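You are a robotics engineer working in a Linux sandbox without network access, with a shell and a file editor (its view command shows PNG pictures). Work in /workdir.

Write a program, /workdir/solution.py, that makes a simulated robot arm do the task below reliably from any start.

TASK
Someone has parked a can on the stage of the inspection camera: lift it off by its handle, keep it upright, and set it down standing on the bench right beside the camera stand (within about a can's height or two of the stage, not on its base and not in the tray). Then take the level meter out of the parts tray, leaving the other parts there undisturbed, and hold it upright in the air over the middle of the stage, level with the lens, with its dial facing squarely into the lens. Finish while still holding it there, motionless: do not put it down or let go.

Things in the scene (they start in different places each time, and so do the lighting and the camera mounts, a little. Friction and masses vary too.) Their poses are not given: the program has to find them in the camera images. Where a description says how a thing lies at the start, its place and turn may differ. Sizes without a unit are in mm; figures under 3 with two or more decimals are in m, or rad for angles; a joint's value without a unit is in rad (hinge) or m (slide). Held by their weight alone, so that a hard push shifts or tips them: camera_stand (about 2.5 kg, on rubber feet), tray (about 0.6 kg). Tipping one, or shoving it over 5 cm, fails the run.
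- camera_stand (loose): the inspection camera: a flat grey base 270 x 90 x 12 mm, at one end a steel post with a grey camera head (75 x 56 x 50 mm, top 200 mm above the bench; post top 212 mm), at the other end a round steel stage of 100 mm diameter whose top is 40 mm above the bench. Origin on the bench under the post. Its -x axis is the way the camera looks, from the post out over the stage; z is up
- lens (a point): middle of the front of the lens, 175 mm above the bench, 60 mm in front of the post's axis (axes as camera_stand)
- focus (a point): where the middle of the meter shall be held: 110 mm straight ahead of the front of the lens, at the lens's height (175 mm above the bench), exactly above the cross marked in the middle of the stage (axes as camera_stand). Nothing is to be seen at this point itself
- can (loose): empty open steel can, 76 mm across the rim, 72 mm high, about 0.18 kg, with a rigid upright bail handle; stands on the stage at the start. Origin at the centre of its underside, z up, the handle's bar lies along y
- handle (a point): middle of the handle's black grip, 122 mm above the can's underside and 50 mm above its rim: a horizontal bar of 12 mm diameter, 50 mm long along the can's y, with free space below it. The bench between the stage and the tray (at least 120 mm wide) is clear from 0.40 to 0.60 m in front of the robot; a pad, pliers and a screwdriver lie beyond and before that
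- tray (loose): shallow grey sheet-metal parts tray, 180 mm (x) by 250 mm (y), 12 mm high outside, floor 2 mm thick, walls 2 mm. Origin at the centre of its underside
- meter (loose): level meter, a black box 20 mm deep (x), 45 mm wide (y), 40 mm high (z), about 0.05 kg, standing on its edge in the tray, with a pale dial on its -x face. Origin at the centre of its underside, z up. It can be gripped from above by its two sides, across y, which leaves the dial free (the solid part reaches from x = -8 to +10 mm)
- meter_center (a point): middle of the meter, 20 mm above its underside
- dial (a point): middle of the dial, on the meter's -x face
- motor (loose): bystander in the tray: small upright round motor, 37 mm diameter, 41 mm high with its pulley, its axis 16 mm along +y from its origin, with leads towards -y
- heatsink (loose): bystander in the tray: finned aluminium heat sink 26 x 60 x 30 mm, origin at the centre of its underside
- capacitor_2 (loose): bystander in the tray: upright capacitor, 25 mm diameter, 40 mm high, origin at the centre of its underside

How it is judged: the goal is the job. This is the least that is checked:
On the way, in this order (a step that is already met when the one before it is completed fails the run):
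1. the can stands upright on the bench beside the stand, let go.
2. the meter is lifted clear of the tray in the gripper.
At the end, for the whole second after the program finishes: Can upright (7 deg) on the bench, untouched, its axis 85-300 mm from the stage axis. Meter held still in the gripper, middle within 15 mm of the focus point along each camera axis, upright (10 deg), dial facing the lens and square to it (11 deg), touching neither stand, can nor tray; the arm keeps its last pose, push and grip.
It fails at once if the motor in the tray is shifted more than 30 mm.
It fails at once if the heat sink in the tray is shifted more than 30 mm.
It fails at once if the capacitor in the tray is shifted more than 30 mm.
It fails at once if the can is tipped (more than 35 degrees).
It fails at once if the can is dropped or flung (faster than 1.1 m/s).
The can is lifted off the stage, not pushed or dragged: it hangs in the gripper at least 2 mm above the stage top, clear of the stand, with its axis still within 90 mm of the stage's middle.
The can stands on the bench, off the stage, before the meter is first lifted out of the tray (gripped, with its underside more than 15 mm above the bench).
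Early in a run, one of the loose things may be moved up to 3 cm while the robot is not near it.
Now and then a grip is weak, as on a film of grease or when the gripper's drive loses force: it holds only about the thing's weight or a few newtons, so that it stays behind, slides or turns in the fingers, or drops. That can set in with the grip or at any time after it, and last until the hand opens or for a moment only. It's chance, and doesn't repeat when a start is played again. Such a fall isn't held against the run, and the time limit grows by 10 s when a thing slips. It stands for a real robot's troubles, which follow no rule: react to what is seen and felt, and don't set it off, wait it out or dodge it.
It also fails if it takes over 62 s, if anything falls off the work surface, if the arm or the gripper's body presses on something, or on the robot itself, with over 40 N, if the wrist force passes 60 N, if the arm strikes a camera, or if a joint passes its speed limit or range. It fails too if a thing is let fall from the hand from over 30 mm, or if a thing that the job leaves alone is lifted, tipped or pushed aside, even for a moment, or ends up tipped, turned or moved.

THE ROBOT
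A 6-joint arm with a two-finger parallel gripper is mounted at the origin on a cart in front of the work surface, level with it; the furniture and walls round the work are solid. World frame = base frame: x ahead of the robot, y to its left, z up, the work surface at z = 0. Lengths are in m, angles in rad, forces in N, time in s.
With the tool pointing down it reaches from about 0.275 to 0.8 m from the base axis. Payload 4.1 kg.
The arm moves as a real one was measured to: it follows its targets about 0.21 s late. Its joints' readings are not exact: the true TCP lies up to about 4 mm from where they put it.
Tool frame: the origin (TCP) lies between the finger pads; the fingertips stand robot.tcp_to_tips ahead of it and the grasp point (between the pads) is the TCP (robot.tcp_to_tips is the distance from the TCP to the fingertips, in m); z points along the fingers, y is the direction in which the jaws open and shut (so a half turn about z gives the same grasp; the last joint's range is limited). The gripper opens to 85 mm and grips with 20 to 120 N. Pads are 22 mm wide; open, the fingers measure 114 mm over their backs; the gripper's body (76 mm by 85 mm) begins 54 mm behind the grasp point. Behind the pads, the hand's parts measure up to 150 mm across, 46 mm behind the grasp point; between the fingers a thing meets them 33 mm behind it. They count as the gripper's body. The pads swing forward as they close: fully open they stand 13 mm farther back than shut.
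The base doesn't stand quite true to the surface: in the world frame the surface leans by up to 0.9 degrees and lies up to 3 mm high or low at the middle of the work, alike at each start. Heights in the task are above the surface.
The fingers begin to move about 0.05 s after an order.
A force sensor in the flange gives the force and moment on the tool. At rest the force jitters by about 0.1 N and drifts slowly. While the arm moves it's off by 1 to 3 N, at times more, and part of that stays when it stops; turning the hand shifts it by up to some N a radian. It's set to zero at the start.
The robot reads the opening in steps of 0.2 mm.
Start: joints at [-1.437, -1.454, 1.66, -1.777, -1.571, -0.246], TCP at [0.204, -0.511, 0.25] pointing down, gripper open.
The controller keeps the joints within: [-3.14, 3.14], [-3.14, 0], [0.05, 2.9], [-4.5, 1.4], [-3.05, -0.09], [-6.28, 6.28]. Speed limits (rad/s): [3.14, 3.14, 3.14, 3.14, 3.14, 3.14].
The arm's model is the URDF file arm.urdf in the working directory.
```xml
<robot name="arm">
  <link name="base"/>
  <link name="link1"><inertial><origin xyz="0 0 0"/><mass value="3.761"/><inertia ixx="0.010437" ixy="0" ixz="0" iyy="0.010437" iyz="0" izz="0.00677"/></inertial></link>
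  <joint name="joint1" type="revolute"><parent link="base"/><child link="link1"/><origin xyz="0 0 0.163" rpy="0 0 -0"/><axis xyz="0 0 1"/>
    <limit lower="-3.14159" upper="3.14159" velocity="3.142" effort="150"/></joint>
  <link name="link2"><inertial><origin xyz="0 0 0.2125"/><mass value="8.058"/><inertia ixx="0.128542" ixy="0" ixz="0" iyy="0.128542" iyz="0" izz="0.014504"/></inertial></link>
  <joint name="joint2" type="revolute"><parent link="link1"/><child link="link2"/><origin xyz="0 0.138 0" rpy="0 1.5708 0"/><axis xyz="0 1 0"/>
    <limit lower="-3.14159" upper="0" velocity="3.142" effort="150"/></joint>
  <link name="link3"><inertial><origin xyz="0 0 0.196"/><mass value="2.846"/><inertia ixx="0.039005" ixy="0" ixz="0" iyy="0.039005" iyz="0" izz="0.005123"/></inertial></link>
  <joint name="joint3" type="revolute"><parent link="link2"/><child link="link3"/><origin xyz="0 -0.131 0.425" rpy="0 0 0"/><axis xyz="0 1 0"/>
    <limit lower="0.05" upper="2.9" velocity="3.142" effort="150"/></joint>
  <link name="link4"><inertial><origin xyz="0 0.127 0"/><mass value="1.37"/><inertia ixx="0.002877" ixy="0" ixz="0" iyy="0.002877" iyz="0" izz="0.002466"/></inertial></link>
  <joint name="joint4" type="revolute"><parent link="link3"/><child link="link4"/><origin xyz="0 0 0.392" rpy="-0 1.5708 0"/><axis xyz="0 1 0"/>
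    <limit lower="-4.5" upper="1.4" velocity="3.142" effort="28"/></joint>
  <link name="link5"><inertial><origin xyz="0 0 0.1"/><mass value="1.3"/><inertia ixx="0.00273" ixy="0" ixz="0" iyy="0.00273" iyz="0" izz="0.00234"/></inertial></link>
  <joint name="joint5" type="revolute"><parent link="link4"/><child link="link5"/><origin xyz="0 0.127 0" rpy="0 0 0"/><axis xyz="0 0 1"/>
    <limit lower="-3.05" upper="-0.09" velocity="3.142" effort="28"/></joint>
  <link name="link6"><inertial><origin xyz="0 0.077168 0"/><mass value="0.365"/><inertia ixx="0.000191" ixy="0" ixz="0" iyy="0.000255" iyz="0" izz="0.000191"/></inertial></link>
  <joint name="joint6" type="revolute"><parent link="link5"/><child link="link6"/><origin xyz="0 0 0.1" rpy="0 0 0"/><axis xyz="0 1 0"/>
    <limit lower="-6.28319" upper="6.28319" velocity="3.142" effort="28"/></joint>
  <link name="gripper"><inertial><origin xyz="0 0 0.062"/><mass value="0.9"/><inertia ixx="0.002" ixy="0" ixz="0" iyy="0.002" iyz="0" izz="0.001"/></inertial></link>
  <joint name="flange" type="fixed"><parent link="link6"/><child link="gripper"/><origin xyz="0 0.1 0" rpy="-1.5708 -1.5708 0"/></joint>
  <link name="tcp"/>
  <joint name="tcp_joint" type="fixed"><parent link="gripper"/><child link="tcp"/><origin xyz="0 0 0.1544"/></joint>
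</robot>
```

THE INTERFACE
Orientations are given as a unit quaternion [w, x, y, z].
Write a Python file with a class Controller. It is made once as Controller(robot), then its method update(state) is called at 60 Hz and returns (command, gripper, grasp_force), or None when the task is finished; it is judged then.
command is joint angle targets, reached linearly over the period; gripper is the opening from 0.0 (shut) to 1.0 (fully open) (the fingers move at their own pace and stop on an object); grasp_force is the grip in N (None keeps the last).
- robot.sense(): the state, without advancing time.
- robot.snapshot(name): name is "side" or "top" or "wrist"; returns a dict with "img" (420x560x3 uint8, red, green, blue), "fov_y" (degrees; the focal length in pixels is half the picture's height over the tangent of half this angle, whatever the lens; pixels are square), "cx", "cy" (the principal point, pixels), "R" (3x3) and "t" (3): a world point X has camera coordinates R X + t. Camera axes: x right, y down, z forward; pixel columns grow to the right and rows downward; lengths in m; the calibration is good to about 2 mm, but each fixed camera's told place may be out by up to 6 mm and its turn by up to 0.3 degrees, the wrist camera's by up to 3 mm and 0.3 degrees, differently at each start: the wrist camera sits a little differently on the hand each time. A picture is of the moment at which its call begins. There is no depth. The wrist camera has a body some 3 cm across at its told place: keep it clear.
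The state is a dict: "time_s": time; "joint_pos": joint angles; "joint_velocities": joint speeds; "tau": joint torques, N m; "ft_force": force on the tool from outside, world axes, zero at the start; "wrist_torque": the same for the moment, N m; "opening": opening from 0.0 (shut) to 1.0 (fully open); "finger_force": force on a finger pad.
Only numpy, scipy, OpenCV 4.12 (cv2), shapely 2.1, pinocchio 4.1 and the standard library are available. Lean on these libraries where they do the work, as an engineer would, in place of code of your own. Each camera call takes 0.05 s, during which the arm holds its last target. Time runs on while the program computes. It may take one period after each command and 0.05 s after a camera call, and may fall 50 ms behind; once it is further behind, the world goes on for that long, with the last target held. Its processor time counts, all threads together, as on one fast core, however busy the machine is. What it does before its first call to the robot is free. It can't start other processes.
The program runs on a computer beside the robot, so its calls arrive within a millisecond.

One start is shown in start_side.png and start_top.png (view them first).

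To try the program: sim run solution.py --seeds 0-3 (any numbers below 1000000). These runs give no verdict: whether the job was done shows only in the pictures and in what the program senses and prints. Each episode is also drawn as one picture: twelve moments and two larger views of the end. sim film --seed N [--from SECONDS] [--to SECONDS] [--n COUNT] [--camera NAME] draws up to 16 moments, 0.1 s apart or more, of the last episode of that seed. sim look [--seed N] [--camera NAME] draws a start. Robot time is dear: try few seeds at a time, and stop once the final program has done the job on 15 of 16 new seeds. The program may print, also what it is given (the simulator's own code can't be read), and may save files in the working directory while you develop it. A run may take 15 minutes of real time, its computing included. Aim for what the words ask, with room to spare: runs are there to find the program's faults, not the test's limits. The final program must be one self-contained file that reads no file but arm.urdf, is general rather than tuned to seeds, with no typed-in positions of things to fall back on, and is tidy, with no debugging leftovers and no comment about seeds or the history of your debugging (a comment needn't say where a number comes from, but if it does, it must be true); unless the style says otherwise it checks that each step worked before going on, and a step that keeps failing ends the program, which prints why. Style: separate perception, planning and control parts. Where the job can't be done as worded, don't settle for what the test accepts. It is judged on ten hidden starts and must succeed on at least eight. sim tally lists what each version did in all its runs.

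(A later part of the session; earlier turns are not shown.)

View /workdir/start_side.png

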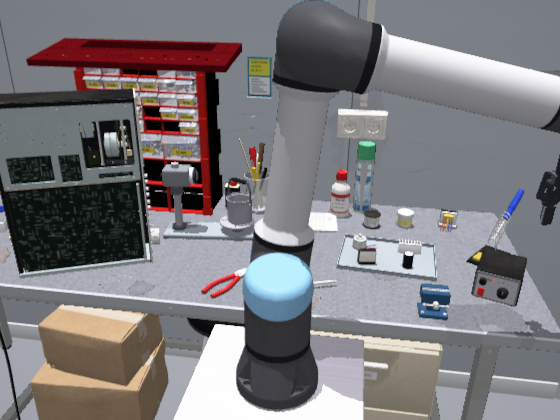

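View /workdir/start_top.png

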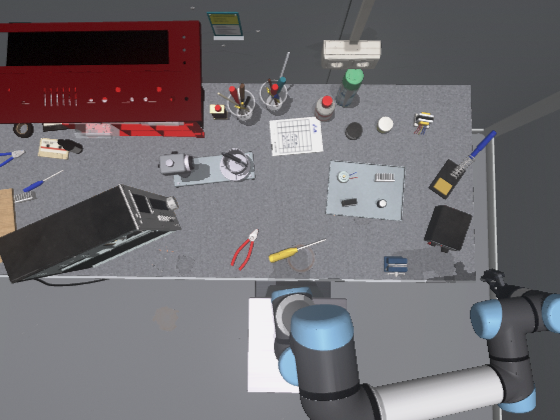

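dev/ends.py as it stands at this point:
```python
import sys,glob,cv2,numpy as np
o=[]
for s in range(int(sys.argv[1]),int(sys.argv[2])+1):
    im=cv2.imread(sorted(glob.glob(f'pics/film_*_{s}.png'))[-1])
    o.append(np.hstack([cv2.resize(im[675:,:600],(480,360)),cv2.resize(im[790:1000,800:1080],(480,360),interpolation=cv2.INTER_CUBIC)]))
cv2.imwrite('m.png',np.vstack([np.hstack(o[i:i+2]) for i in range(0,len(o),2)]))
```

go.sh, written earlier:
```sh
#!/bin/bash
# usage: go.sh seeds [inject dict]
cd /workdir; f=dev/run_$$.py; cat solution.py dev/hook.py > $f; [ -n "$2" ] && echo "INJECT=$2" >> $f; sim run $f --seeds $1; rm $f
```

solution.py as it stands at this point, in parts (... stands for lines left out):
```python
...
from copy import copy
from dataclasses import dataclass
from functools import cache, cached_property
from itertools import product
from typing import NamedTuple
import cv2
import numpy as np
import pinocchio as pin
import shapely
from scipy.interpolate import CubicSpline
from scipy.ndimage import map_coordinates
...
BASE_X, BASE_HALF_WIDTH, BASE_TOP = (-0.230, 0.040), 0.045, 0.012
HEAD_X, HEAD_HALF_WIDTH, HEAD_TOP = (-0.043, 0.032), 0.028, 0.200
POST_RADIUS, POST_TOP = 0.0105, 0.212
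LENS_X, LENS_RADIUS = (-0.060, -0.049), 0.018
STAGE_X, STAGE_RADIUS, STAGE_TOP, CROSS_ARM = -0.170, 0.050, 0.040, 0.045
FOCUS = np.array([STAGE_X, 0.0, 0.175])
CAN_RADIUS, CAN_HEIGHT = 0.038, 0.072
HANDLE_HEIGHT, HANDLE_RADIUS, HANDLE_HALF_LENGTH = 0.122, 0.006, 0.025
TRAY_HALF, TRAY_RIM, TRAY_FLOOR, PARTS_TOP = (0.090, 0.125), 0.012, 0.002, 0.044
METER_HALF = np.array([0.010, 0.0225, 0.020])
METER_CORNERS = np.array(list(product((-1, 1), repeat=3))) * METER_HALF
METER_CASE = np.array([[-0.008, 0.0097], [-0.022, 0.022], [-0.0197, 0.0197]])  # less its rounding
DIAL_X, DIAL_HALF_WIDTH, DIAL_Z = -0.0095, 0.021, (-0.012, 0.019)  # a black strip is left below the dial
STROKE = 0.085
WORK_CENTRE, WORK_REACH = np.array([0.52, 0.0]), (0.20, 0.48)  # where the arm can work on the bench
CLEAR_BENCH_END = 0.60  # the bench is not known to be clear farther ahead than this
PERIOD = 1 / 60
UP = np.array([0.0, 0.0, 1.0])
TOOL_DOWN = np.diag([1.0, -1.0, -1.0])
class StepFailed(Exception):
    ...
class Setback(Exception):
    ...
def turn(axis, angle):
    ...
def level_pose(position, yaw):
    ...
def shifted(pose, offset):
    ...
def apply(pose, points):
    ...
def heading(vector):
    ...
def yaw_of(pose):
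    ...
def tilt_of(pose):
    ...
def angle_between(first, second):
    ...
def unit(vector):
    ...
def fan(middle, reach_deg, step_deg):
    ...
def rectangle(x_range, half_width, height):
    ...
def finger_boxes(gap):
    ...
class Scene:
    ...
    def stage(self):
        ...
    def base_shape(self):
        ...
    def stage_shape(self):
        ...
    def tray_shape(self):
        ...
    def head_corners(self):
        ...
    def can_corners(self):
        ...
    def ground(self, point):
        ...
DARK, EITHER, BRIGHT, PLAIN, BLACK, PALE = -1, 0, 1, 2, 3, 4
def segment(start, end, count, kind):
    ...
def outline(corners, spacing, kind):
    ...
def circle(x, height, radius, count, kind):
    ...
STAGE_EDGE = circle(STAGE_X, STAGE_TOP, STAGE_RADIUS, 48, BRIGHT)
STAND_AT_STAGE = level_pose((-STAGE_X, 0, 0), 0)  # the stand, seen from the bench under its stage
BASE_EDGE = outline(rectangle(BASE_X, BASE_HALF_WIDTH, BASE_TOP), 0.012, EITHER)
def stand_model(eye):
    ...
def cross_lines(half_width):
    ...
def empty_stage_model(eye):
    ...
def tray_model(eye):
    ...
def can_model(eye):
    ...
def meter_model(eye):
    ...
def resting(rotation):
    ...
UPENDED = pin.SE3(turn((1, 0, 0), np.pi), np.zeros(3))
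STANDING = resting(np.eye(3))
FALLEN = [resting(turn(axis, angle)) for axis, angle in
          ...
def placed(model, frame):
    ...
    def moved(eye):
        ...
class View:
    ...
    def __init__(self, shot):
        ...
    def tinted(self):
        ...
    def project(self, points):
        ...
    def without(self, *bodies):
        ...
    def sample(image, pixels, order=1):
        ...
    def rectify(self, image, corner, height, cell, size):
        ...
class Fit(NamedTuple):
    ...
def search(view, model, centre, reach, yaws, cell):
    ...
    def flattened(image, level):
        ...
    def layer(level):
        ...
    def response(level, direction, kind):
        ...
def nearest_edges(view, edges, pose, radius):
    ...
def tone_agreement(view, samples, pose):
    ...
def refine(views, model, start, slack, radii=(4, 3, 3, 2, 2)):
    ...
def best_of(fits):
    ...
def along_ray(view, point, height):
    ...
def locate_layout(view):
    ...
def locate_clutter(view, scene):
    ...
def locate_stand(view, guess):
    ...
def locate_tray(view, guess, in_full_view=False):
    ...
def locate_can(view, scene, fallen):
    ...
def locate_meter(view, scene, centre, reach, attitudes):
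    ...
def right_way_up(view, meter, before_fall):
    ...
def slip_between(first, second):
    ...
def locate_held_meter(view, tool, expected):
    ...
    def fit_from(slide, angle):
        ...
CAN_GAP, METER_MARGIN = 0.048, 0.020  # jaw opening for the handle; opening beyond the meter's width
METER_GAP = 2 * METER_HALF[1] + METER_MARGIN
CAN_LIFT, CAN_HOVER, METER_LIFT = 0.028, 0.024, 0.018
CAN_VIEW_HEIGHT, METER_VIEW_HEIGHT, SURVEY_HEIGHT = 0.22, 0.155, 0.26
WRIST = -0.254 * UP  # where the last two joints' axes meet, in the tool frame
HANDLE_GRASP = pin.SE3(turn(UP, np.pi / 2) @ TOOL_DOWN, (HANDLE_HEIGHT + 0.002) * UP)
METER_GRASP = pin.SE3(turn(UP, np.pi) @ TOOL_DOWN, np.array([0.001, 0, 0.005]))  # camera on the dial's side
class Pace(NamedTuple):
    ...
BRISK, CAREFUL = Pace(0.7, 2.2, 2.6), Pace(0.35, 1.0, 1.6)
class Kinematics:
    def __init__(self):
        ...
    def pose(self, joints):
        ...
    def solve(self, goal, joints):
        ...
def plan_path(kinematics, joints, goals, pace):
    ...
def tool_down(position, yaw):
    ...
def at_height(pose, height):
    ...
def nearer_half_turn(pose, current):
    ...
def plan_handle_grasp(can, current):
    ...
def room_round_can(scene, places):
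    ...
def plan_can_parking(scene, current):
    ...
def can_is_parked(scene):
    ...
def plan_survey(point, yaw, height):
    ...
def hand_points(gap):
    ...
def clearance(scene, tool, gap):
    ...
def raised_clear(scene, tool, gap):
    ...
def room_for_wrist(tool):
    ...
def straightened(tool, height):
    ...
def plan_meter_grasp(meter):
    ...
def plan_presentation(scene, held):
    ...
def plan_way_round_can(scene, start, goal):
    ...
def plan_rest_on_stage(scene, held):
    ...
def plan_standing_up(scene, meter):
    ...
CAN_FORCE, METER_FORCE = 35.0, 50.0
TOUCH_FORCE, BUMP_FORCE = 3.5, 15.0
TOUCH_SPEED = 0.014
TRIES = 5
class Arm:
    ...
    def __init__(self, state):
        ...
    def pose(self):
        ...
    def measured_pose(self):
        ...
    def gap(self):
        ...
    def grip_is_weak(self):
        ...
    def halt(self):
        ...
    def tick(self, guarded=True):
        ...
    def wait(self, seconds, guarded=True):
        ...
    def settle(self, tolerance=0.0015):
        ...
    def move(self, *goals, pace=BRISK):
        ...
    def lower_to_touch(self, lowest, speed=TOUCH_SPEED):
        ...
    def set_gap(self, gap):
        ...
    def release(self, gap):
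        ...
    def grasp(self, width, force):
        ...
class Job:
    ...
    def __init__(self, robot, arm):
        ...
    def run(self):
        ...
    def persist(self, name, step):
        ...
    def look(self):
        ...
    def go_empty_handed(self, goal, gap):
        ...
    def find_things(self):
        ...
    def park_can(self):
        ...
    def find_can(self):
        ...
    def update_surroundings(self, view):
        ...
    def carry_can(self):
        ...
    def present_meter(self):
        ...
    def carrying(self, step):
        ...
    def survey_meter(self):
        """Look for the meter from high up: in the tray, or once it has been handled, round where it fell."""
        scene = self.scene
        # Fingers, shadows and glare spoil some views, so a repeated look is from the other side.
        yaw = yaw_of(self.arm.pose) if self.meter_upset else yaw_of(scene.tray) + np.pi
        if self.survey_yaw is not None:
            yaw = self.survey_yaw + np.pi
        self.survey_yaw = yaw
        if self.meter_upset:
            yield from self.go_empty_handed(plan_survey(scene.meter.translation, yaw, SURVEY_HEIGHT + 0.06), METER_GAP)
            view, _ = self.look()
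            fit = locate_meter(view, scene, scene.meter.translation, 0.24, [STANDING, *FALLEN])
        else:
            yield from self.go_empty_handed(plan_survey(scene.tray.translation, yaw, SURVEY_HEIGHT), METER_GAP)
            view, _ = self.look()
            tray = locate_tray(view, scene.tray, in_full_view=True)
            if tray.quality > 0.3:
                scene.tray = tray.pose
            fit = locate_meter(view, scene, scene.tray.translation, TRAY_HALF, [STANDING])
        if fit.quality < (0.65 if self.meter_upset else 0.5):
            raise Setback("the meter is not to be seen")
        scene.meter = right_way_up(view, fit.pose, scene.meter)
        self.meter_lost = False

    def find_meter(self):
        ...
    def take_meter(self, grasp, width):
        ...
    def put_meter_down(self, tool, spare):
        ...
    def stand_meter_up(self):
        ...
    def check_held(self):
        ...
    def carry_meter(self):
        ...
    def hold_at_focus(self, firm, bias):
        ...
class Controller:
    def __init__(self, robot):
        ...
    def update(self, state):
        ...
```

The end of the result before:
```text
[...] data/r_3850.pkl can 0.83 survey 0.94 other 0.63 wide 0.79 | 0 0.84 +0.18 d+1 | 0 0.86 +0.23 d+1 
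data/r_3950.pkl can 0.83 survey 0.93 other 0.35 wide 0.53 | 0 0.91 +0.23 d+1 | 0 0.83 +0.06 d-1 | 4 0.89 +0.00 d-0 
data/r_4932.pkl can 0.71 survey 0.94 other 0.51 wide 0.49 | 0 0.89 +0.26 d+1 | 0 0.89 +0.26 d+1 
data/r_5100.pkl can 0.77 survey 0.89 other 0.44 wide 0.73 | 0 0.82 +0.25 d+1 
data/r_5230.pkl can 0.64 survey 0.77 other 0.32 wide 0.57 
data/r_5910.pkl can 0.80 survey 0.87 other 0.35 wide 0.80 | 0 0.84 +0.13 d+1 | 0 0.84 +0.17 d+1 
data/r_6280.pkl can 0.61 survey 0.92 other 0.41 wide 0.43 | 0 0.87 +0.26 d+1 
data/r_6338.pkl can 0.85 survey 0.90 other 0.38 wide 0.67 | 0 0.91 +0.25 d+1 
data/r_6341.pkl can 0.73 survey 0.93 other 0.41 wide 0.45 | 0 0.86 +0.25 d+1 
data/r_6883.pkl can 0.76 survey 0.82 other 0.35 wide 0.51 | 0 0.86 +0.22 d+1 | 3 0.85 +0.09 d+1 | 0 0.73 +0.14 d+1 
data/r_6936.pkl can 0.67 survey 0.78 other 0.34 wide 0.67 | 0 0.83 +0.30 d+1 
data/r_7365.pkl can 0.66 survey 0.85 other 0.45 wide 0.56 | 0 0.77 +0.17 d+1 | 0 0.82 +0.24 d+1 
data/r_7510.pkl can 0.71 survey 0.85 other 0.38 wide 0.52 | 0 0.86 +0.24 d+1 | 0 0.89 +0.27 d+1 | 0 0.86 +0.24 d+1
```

```bash
cd /workdir; python3 - <<'E'
s=open('solution.py').read()
a="            fit = locate_meter(view, scene, scene.meter.translation, 0.24, [STANDING, *FALLEN])\n"
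assert a in s
s=s.replace(a,'''            for reach in (0.12, 0.24):
                fit = locate_meter(view, scene, scene.meter.translation, reach, [STANDING, *FALLEN])
                if fit.quality > 0.75:
                    break
''')
open('solution.py','w').write(s)
E
sed -n '1,/^# Planning/p' solution.py | sed -n '1,135p'; sim run solution.py --seeds 500-507 | grep -v drawn; python3 dev/ends.py 500 507
```

View /workdir/m.png

```text
"""Clear the inspection stage of its can, then present the level meter to the lens.

Perception fits edge models of the known shapes to camera pictures, planning turns the
found poses into tool poses, and control moves the arm and checks each step.
Poses are pinocchio SE3 objects in the world frame; units are m, rad, N and s.
"""
from copy import copy
from dataclasses import dataclass
from functools import cache, cached_property
from itertools import product
from typing import NamedTuple

import cv2
import numpy as np
import pinocchio as pin
import shapely
from scipy.interpolate import CubicSpline
from scipy.ndimage import map_coordinates

cv2.setNumThreads(1)

# Sizes of the things, each in its own frame. The meter's frame is at its middle.
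BASE_X, BASE_HALF_WIDTH, BASE_TOP = (-0.230, 0.040), 0.045, 0.012
HEAD_X, HEAD_HALF_WIDTH, HEAD_TOP = (-0.043, 0.032), 0.028, 0.200
POST_RADIUS, POST_TOP = 0.0105, 0.212
LENS_X, LENS_RADIUS = (-0.060, -0.049), 0.018
STAGE_X, STAGE_RADIUS, STAGE_TOP, CROSS_ARM = -0.170, 0.050, 0.040, 0.045
FOCUS = np.array([STAGE_X, 0.0, 0.175])
CAN_RADIUS, CAN_HEIGHT = 0.038, 0.072
HANDLE_HEIGHT, HANDLE_RADIUS, HANDLE_HALF_LENGTH = 0.122, 0.006, 0.025
TRAY_HALF, TRAY_RIM, TRAY_FLOOR, PARTS_TOP = (0.090, 0.125), 0.012, 0.002, 0.044
METER_HALF = np.array([0.010, 0.0225, 0.020])
METER_CORNERS = np.array(list(product((-1, 1), repeat=3))) * METER_HALF
METER_CASE = np.array([[-0.008, 0.0097], [-0.022, 0.022], [-0.0197, 0.0197]])  # less its rounding
DIAL_X, DIAL_HALF_WIDTH, DIAL_Z = -0.0095, 0.021, (-0.012, 0.019)  # a black strip is left below the dial

STROKE = 0.085
WORK_CENTRE, WORK_REACH = np.array([0.52, 0.0]), (0.20, 0.48)  # where the arm can work on the bench
CLEAR_BENCH_END = 0.60  # the bench is not known to be clear farther ahead than this
PERIOD = 1 / 60
UP = np.array([0.0, 0.0, 1.0])
TOOL_DOWN = np.diag([1.0, -1.0, -1.0])


class StepFailed(Exception):
    """A step of the job could not be done; the message says why."""


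class Setback(Exception):
    """Something went wrong that another try may put right."""


def turn(axis, angle):
    return pin.exp3(np.asarray(axis, float) * angle)


def level_pose(position, yaw):
    return pin.SE3(turn(UP, yaw), np.array(position, float))


def shifted(pose, offset):
    return pin.SE3(pose.rotation, pose.translation + offset)


def apply(pose, points):
    return np.asarray(points, float) @ pose.rotation.T + pose.translation


def heading(vector):
    return np.arctan2(vector[1], vector[0])


def yaw_of(pose):
    return heading(pose.rotation[:, 0])


def tilt_of(pose):
    return np.arccos(np.clip(pose.rotation[2, 2], -1, 1))


def angle_between(first, second):
    return np.linalg.norm(pin.log3(first.rotation.T @ second.rotation))


def unit(vector):
    return vector / np.linalg.norm(vector, axis=-1, keepdims=True)


def fan(middle, reach_deg, step_deg):
    return middle + np.radians(np.arange(-reach_deg, reach_deg + 0.01, step_deg))


def rectangle(x_range, half_width, height):
    (x0, x1), y = x_range, half_width
    return np.array([[x0, -y, height], [x1, -y, height], [x1, y, height], [x0, y, height]])


def finger_boxes(gap):
    """Corners of the boxes that enclose the pads and their links, in the tool frame."""
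    inner, tips = gap / 2, 0.020 - 0.013 * (gap / STROKE) ** 2
    boxes = [((-0.012, 0.012), (inner, inner + 0.012), (-0.026, tips)),
             ((-0.014, 0.014), (inner + 0.004, inner + 0.034), (-0.060, -0.018)),
             ((-0.016, 0.016), (0.0, 0.075), (-0.085, -0.055))]
    return [np.array(list(product(*box))) * [1, side, 1] for box in boxes for side in (-1, 1)]


@dataclass
class Scene:
    """What is known of the things' poses."""
    stand: pin.SE3
    tray: pin.SE3
    can: pin.SE3
    clutter: shapely.Geometry | None = None  # whatever else lies on the bench round the stage
    meter: pin.SE3 | None = None

    @property
    def stage(self):
        return self.stand.act(np.array([STAGE_X, 0, STAGE_TOP]))

    def base_shape(self):
        return shapely.Polygon(apply(self.stand, rectangle(BASE_X, BASE_HALF_WIDTH, 0))[:, :2])

    def stage_shape(self):
        return shapely.Point(self.stage[:2]).buffer(STAGE_RADIUS)

    def tray_shape(self):
        return shapely.Polygon(apply(self.tray, rectangle((-TRAY_HALF[0], TRAY_HALF[0]), TRAY_HALF[1], 0))[:, :2])

    def head_corners(self):
        span = LENS_X[0], HEAD_X[1]
        return apply(self.stand, np.vstack([rectangle(span, 0.040, z) for z in (0.145, POST_TOP)]))

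    def can_corners(self):
        rim = circle(0, 0, CAN_RADIUS + 0.003, 12, EITHER)[:, :3]
        handle = rectangle((-0.009, 0.009), CAN_RADIUS + 0.004, HANDLE_HEIGHT + HANDLE_RADIUS)
seed 500: ran (22.4 s, 1.25 s of it while the program computed)
  peaks (forces smoothed over 0.04 s; joint_speed as a share of its limit): {'wrist_N': 11.27, 'joint_speed': 0.76}
  printed:
    The can stands on the bench, 137 mm from the stage's axis.
    Done after 21.1 s: the meter is held at the focus.
seed 501: ran (21.98 s, 1.17 s of it while the program computed)
  peaks (forces smoothed over 0.04 s; joint_speed as a share of its limit): {'wrist_N': 8.82, 'joint_speed': 0.76}
  printed:
    The can stands on the bench, 115 mm from the stage's axis.
    Done after 20.6 s: the meter is held at the focus.
seed 502: ran (21.35 s, 1.28 s of it while the program computed)
  peaks (forces smoothed over 0.04 s; joint_speed as a share of its limit): {'wrist_N': 6.88, 'joint_speed': 0.76}
  printed:
    The can stands on the bench, 123 mm from the stage's axis.
    Done after 20.0 s: the meter is held at the focus.
seed 503: ran (22.37 s, 1.29 s of it while the program computed)
  peaks (forces smoothed over 0.04 s; joint_speed as a share of its limit): {'wrist_N': 8.01, 'joint_speed': 0.68}
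  printed:
    The can stands on the bench, 114 mm from the stage's axis.
    Done after 21.0 s: the meter is held at the focus.
seed 504: ran (21.7 s, 1.13 s of it while the program computed)
  peaks (forces smoothed over 0.04 s; joint_speed as a share of its limit): {'wrist_N': 5.75, 'joint_speed': 0.75}
  printed:
    The can stands on the bench, 111 mm from the stage's axis.
    Done after 20.4 s: the meter is held at the focus.
seed 505: ran (22.02 s, 1.28 s of it while the program computed)
  peaks (forces smoothed over 0.04 s; joint_speed as a share of its limit): {'wrist_N': 9.84, 'joint_speed': 0.69}
  printed:
    The can stands on the bench, 125 mm from the stage's axis.
    Done after 20.6 s: the meter is held at the focus.
seed 506: ran (21.75 s, 1.1 s of it while the program computed)
  peaks (forces smoothed over 0.04 s; joint_speed as a share of its limit): {'wrist_N': 14.58, 'joint_speed': 0.78}
  printed:
    The can stands on the bench, 123 mm from the stage's axis.
    Done after 20.4 s: the meter is held at the focus.
seed 507: ran (21.34 s, 1.24 s of it while the program computed)
  peaks (forces smoothed over 0.04 s; joint_speed as a share of its limit): {'wrist_N': 9.48, 'joint_speed': 0.69}
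  printed:
    The can stands on the bench, 125 mm from the stage's axis.
    Done after 19.9 s: the meter is held at the focus.
8 run
```

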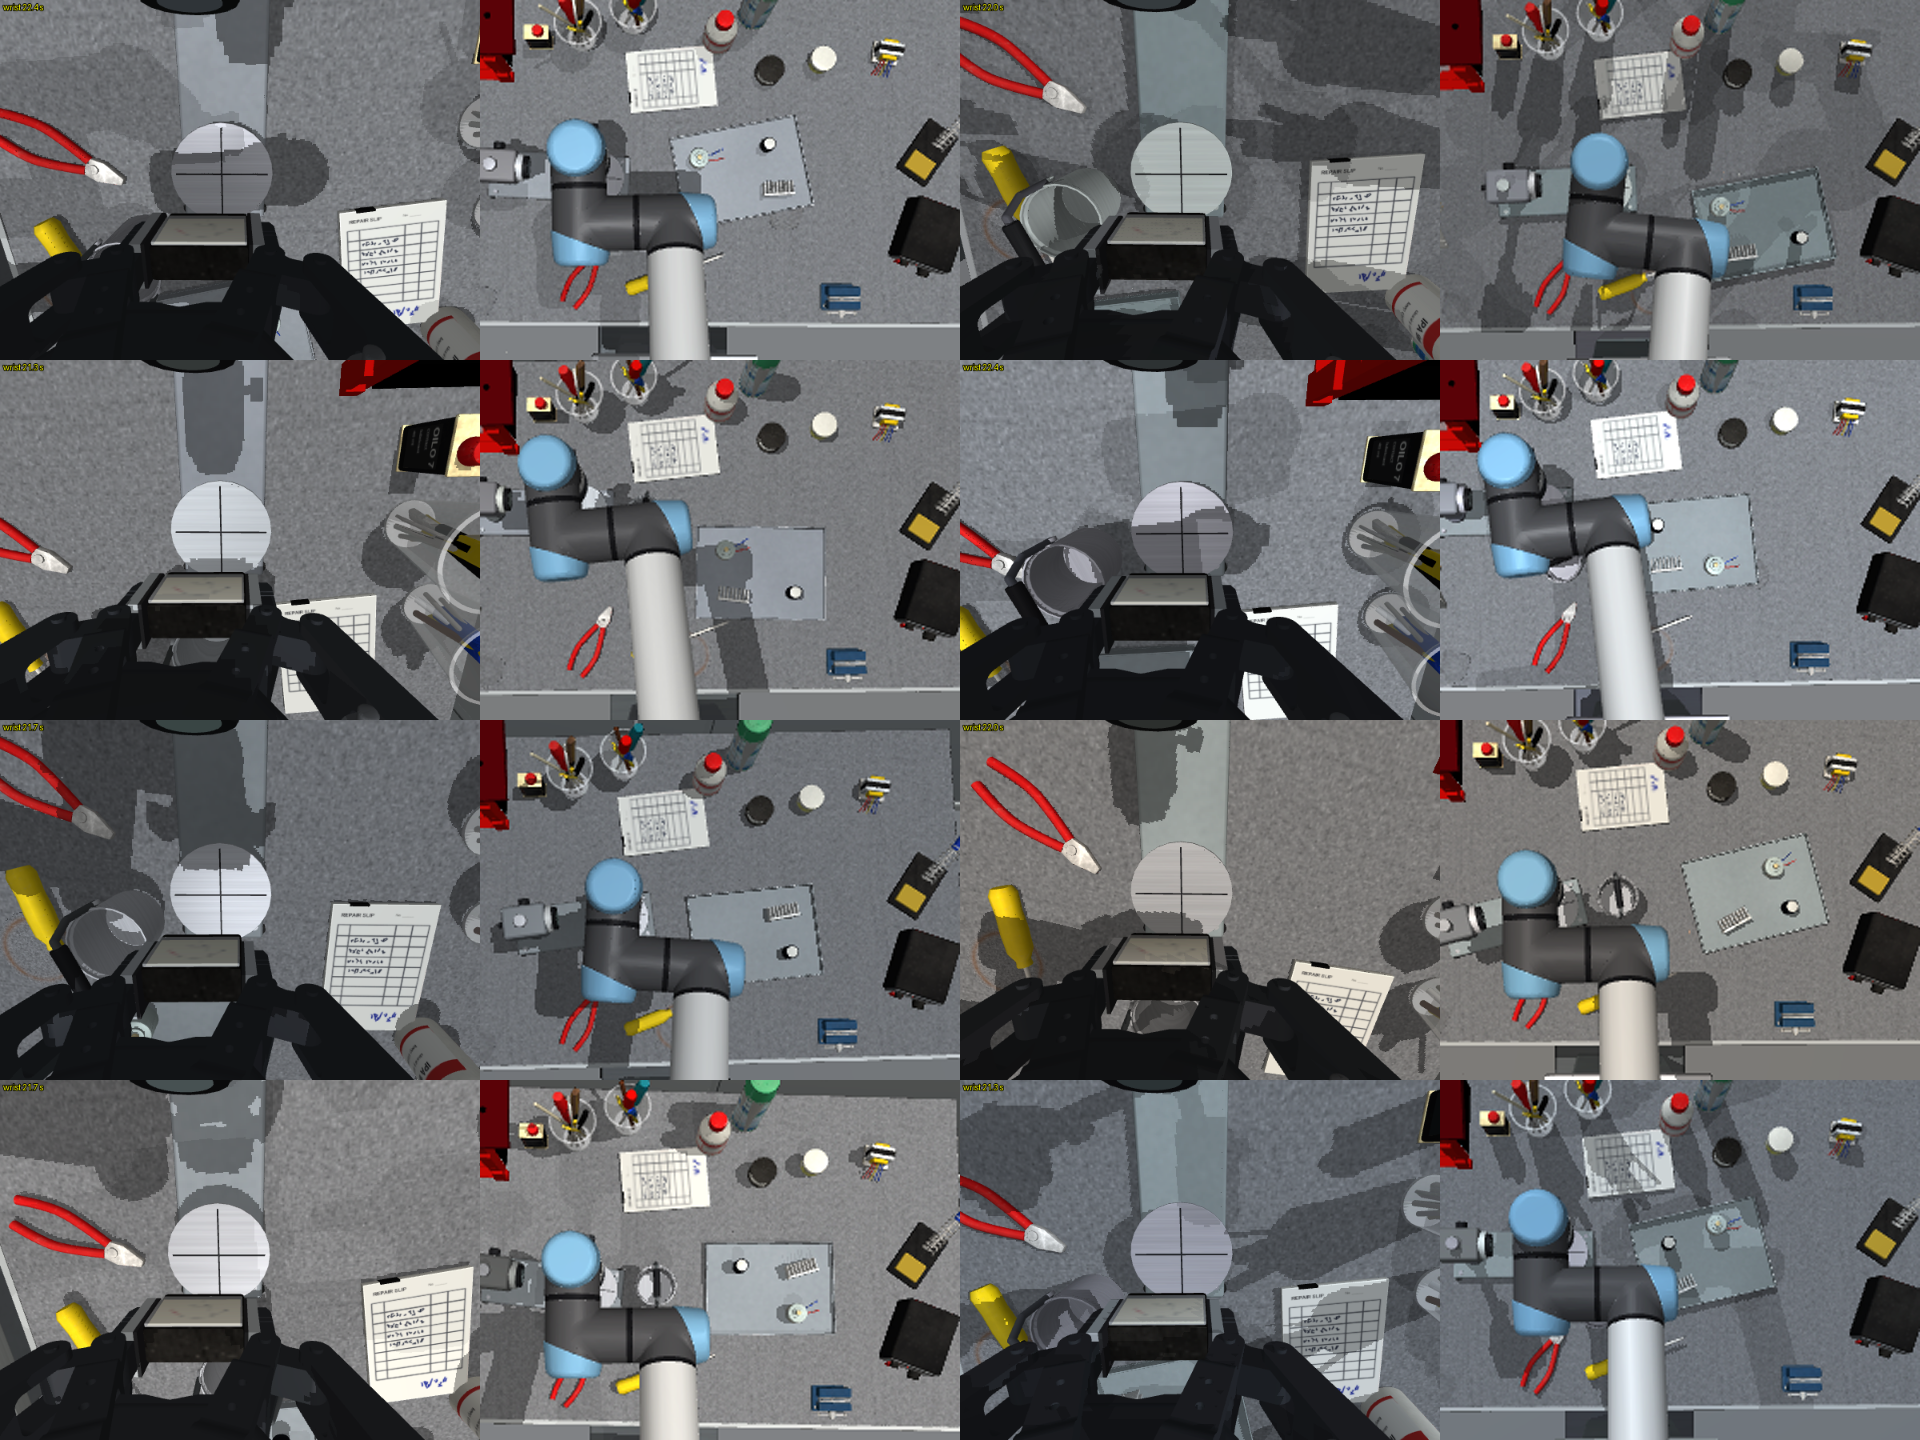

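```bash
cd /workdir; ( dev/go.sh 15 "{'what':'meter','after':1.7,'for':.2}" >o2 & dev/go.sh 7 "{'what':'meter','after':2.6,'for':.2}" >o4; wait); cat o2 o4 | grep -v -E "locate_(tray|stand|can)"
```

```text
seed 15: ran (49.64 s, 3.57 s of it while the program computed)
  peaks (forces smoothed over 0.04 s; joint_speed as a share of its limit): {'wrist_N': 14.91, 'joint_speed': 0.77}
  printed:
    The can stands on the bench, 119 mm from the stage's axis.
      [12.8] locate_meter [ 0.4654 -0.2665  0.0221] [-0.  -0.1 25. ] q=0.83 cpu 0.06
      [14.2] locate_meter [ 0.4646 -0.2666  0.0223] [ 0.  -0.  25.8] q=0.86 cpu 0.06
      [16.0] locate_held_meter [ 0.0006 -0.0006  0.0057] [180.    2.2 180. ] q=0.86 cpu 0.00
      [16.7] locate_held_meter [ 0.0004 -0.0006  0.0061] [180.    2.2 179.9] q=0.85 cpu 0.00
      INJECT 17.7083 [ 0.4675 -0.2602  0.1705]
    18.0 s, presenting the meter: the load slipped out of the fingers
      [19.5] locate_meter [ 0.4774 -0.2764  0.0244] [-90.   -0.   38.2] q=0.82 cpu 0.32
      [21.2] locate_meter [ 0.4775 -0.2755  0.0241] [90.  -0.  41.8] q=0.86 cpu 0.30
      [37.8] locate_meter [0.4461 0.1297 0.0604] [   0.     0.1 -114.4] q=0.80 cpu 0.60
      [41.2] locate_meter [0.4387 0.1311 0.0613] [   0.1    0.1 -113.4] q=0.81 cpu 0.62
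      [45.0] locate_held_meter [ 0.0006 -0.0006  0.0033] [-180.     0.8  179.9] q=0.88 cpu 0.00
      [45.0] locate_held_meter [ 0.0005 -0.0006  0.0026] [  0.1   4.  180. ] q=0.66 cpu 0.06
      [45.8] locate_held_meter [ 0.0006 -0.0005  0.0035] [-180.     0.8  179.7] q=0.89 cpu 0.00
      [47.4] locate_held_meter [ 0.0007 -0.0005  0.0033] [180.    0.9 179.7] q=0.87 cpu 0.00
      [48.1] locate_held_meter [ 0.0006 -0.0005  0.0034] [180.    0.8 179.6] q=0.88 cpu 0.00
    Done after 48.1 s: the meter is held at the focus.
    data/r_6883.pkl
seed 15 drawn, picture: /workdir/pics/film_56_15.png
1 run
seed 7: ran (23.4 s, 2.33 s of it while the program computed)
  peaks (forces smoothed over 0.04 s; joint_speed as a share of its limit): {'wrist_N': 8.95, 'joint_speed': 0.76}
  printed:
    The can stands on the bench, 138 mm from the stage's axis.
      [12.0] locate_meter [ 0.3916 -0.2864  0.022 ] [-0.  -0.  -5.6] q=0.94 cpu 0.06
      [13.3] locate_meter [ 0.3893 -0.287   0.0215] [ 0.  -0.  -4.5] q=0.85 cpu 0.06
      [15.2] locate_held_meter [ 0.0009 -0.0009  0.0075] [-179.9    1.7 -179.7] q=0.90 cpu 0.07
      [16.0] locate_held_meter [ 0.0009 -0.0009  0.0074] [-179.9    1.7 -179.6] q=0.91 cpu 0.00
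      INJECT 17.8167 [ 0.433  -0.11    0.1837]
    18.1 s, presenting the meter: the load slipped out of the fingers
      [19.6] locate_meter [ 0.4995 -0.0122  0.0105] [-73.6 -90.  -77. ] q=0.93 cpu 0.59
      [21.5] locate_meter [ 0.4978 -0.0116  0.011 ] [ -37.3  -90.  -111.8] q=0.90 cpu 0.29
    Giving up after 21.5 s: the fallen meter lies where the hand cannot get at it.
    data/r_3850.pkl
seed 7 drawn, picture: /workdir/pics/film_55_7.png
1 run
```

```bash
cd /workdir; sim run solution.py --seeds 508-515 | grep -v drawn; python3 dev/ends.py 508 515; sim tally solution.py | tail -12
```

View /workdir/m.png

```text
seed 508: ran (21.74 s, 1.23 s of it while the program computed)
  peaks (forces smoothed over 0.04 s; joint_speed as a share of its limit): {'wrist_N': 15.1, 'joint_speed': 0.7}
  printed:
    The can stands on the bench, 132 mm from the stage's axis.
    Done after 20.4 s: the meter is held at the focus.
seed 509: ran (22.98 s, 1.27 s of it while the program computed)
  peaks (forces smoothed over 0.04 s; joint_speed as a share of its limit): {'wrist_N': 11.66, 'joint_speed': 0.78}
  printed:
    The can stands on the bench, 120 mm from the stage's axis.
    Done after 21.6 s: the meter is held at the focus.
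seed 510: ran (22.17 s, 1.23 s of it while the program computed)
  peaks (forces smoothed over 0.04 s; joint_speed as a share of its limit): {'wrist_N': 8.58, 'joint_speed': 0.76}
  printed:
    The can stands on the bench, 116 mm from the stage's axis.
    Done after 20.8 s: the meter is held at the focus.
seed 511: ran (24.92 s, 1.43 s of it while the program computed)
  peaks (forces smoothed over 0.04 s; joint_speed as a share of its limit): {'wrist_N': 11.17, 'joint_speed': 0.66}
  printed:
    5.0 s, parking the can: the load slipped out of the fingers
    The can stands on the bench, 114 mm from the stage's axis.
    Done after 23.6 s: the meter is held at the focus.
seed 512: ran (21.71 s, 1.09 s of it while the program computed)
  peaks (forces smoothed over 0.04 s; joint_speed as a share of its limit): {'wrist_N': 15.68, 'joint_speed': 0.68}
  printed:
    The can stands on the bench, 137 mm from the stage's axis.
    Done after 20.4 s: the meter is held at the focus.
seed 513: ran (22.77 s, 1.21 s of it while the program computed)
  peaks (forces smoothed over 0.04 s; joint_speed as a share of its limit): {'wrist_N': 8.8, 'joint_speed': 0.78}
  printed:
    The can stands on the bench, 120 mm from the stage's axis.
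    Done after 21.4 s: the meter is held at the focus.
seed 514: ran (21.08 s, 1.25 s of it while the program computed)
  peaks (forces smoothed over 0.04 s; joint_speed as a share of its limit): {'wrist_N': 10.94, 'joint_speed': 0.72}
  printed:
    The can stands on the bench, 123 mm from the stage's axis.
    Done after 19.7 s: the meter is held at the focus.
seed 515: ran (22.63 s, 1.4 s of it while the program computed)
  peaks (forces smoothed over 0.04 s; joint_speed as a share of its limit): {'wrist_N': 10.29, 'joint_speed': 0.78}
  printed:
    The can stands on the bench, 124 mm from the stage's axis.
    Done after 21.2 s: the meter is held at the focus.
8 run
version 16, dev/run_2503.py: 1 runs, on seeds 8; peak wrist force 11 N, highest fall 75 mm, largest shift of a thing to be left alone 0 mm
version 17, dev/run_2501.py: 1 runs, on seeds 13; peak wrist force 16 N, highest fall 0 mm, largest shift of a thing to be left alone 0 mm
version 18, dev/run_2678.py: 1 runs, on seeds 8; peak wrist force 11 N, highest fall 0 mm, largest shift of a thing to be left alone 0 mm
version 19, dev/run_2677.py: 1 runs, on seeds 14; peak wrist force 12 N, highest fall 97 mm, largest shift of a thing to be left alone 0 mm
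version 20, dev/run_2679.py: 1 runs, on seeds 15; peak wrist force 11 N, highest fall 90 mm, largest shift of a thing to be left alone 0 mm
version 21, solution.py: 8 runs, on seeds 100-107; peak wrist force 13 N, highest fall 0 mm, largest shift of a thing to be left alone 0 mm
version 22, dev/snap.py: 1 runs, on seeds 105; peak wrist force 0 N, highest fall 0 mm, largest shift of a thing to be left alone 0 mm
version 23, solution.py: 8 runs, on seeds 400-407; peak wrist force 12 N, highest fall 0 mm, largest shift of a thing to be left alone 0 mm
version 24, dev/run.py: 1 runs, on seeds 405; peak wrist force 8 N, highest fall 0 mm, largest shift of a thing to be left alone 0 mm
version 25, solution.py as it stands: 16 runs, on seeds 500-515; peak wrist force 16 N, highest fall 0 mm, largest shift of a thing to be left alone 0 mm
version 26, dev/run_5490.py: 1 runs, on seeds 7; peak wrist force 9 N, highest fall 120 mm, largest shift of a thing to be left alone 0 mm
version 27, dev/run_5489.py: 1 runs, on seeds 15; peak wrist force 15 N, highest fall 120 mm, largest shift of a thing to be left alone 0 mm
```

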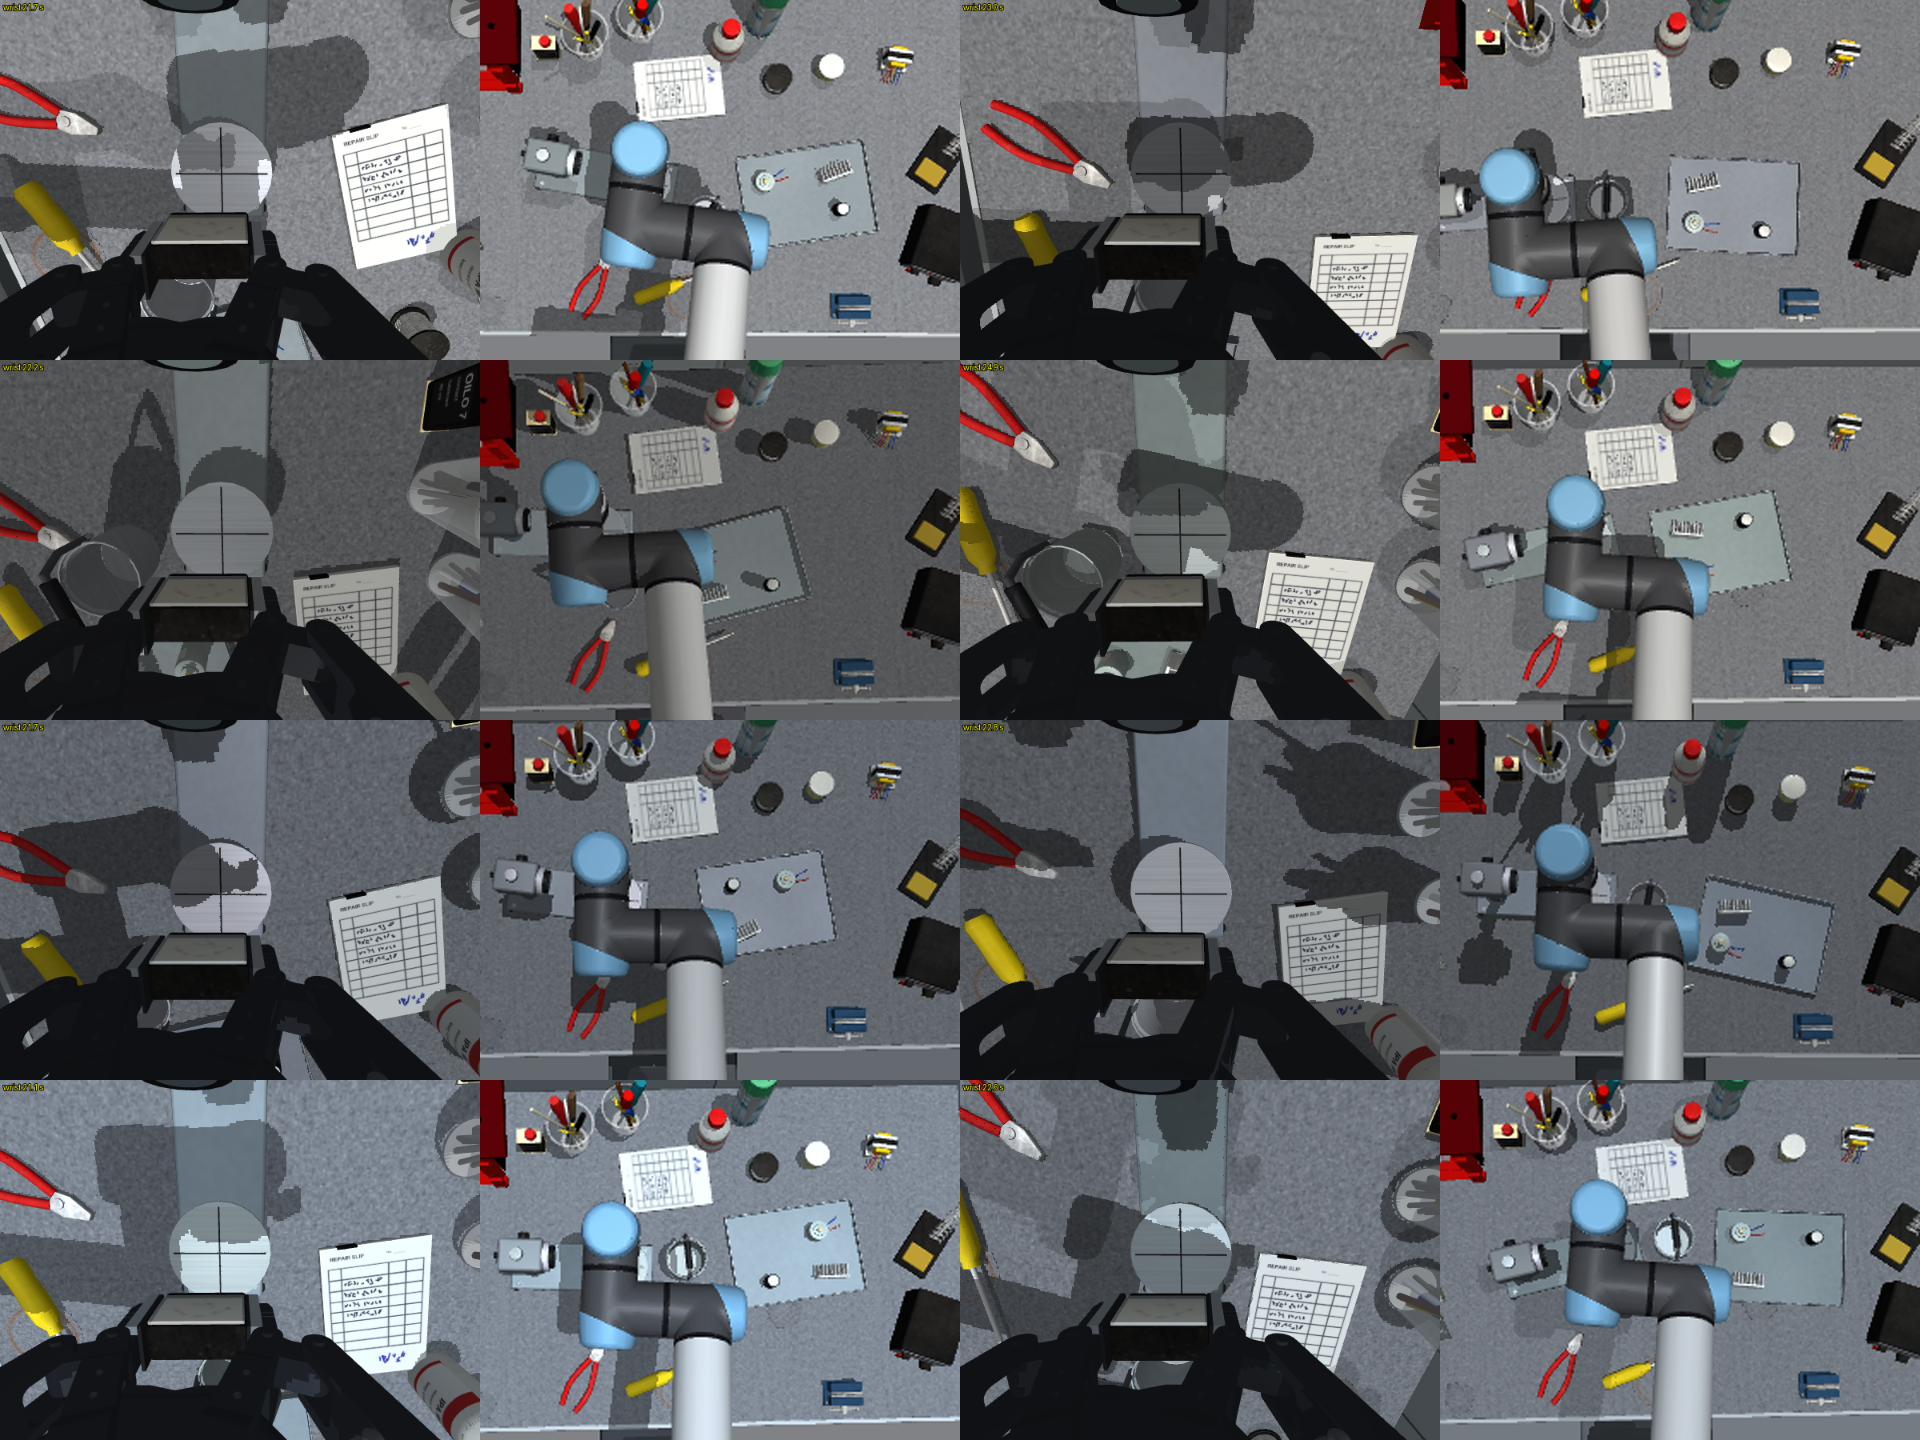

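```bash
cd /workdir; sim tally | cut -c1-190; grep -n -i -E "seed|debug|pickle|open\(|print\(" solution.py; wc -l solution.py
```

```text
versions 1-15: 23 runs
version 16, dev/run_2503.py: 1 runs, on seeds 8; peak wrist force 11 N, highest fall 75 mm, largest shift of a thing to be left alone 0 mm
version 17, dev/run_2501.py: 1 runs, on seeds 13; peak wrist force 16 N, highest fall 0 mm, largest shift of a thing to be left alone 0 mm
version 18, dev/run_2678.py: 1 runs, on seeds 8; peak wrist force 11 N, highest fall 0 mm, largest shift of a thing to be left alone 0 mm
version 19, dev/run_2677.py: 1 runs, on seeds 14; peak wrist force 12 N, highest fall 97 mm, largest shift of a thing to be left alone 0 mm
version 20, dev/run_2679.py: 1 runs, on seeds 15; peak wrist force 11 N, highest fall 90 mm, largest shift of a thing to be left alone 0 mm
version 21, solution.py: 8 runs, on seeds 100-107; peak wrist force 13 N, highest fall 0 mm, largest shift of a thing to be left alone 0 mm
version 22, dev/snap.py: 1 runs, on seeds 105; peak wrist force 0 N, highest fall 0 mm, largest shift of a thing to be left alone 0 mm
version 23, solution.py: 8 runs, on seeds 400-407; peak wrist force 12 N, highest fall 0 mm, largest shift of a thing to be left alone 0 mm
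version 24, dev/run.py: 1 runs, on seeds 405; peak wrist force 8 N, highest fall 0 mm, largest shift of a thing to be left alone 0 mm
version 25, solution.py as it stands: 16 runs, on seeds 500-515; peak wrist force 16 N, highest fall 0 mm, largest shift of a thing to be left alone 0 mm
version 26, dev/run_5490.py: 1 runs, on seeds 7; peak wrist force 9 N, highest fall 120 mm, largest shift of a thing to be left alone 0 mm
version 27, dev/run_5489.py: 1 runs, on seeds 15; peak wrist force 15 N, highest fall 120 mm, largest shift of a thing to be left alone 0 mm
961:                print(f"{self.arm.state['time_s']:.1f} s, {name}: {setback}")
996:        print(f"The can stands on the bench, {distance * 1000:.0f} mm from the stage's axis.")
1229:            print(f"Done after {state['time_s']:.1f} s: the meter is held at the focus.")
1232:            print(f"Giving up after {state['time_s']:.1f} s: {failure}.")
1234 solution.py
```

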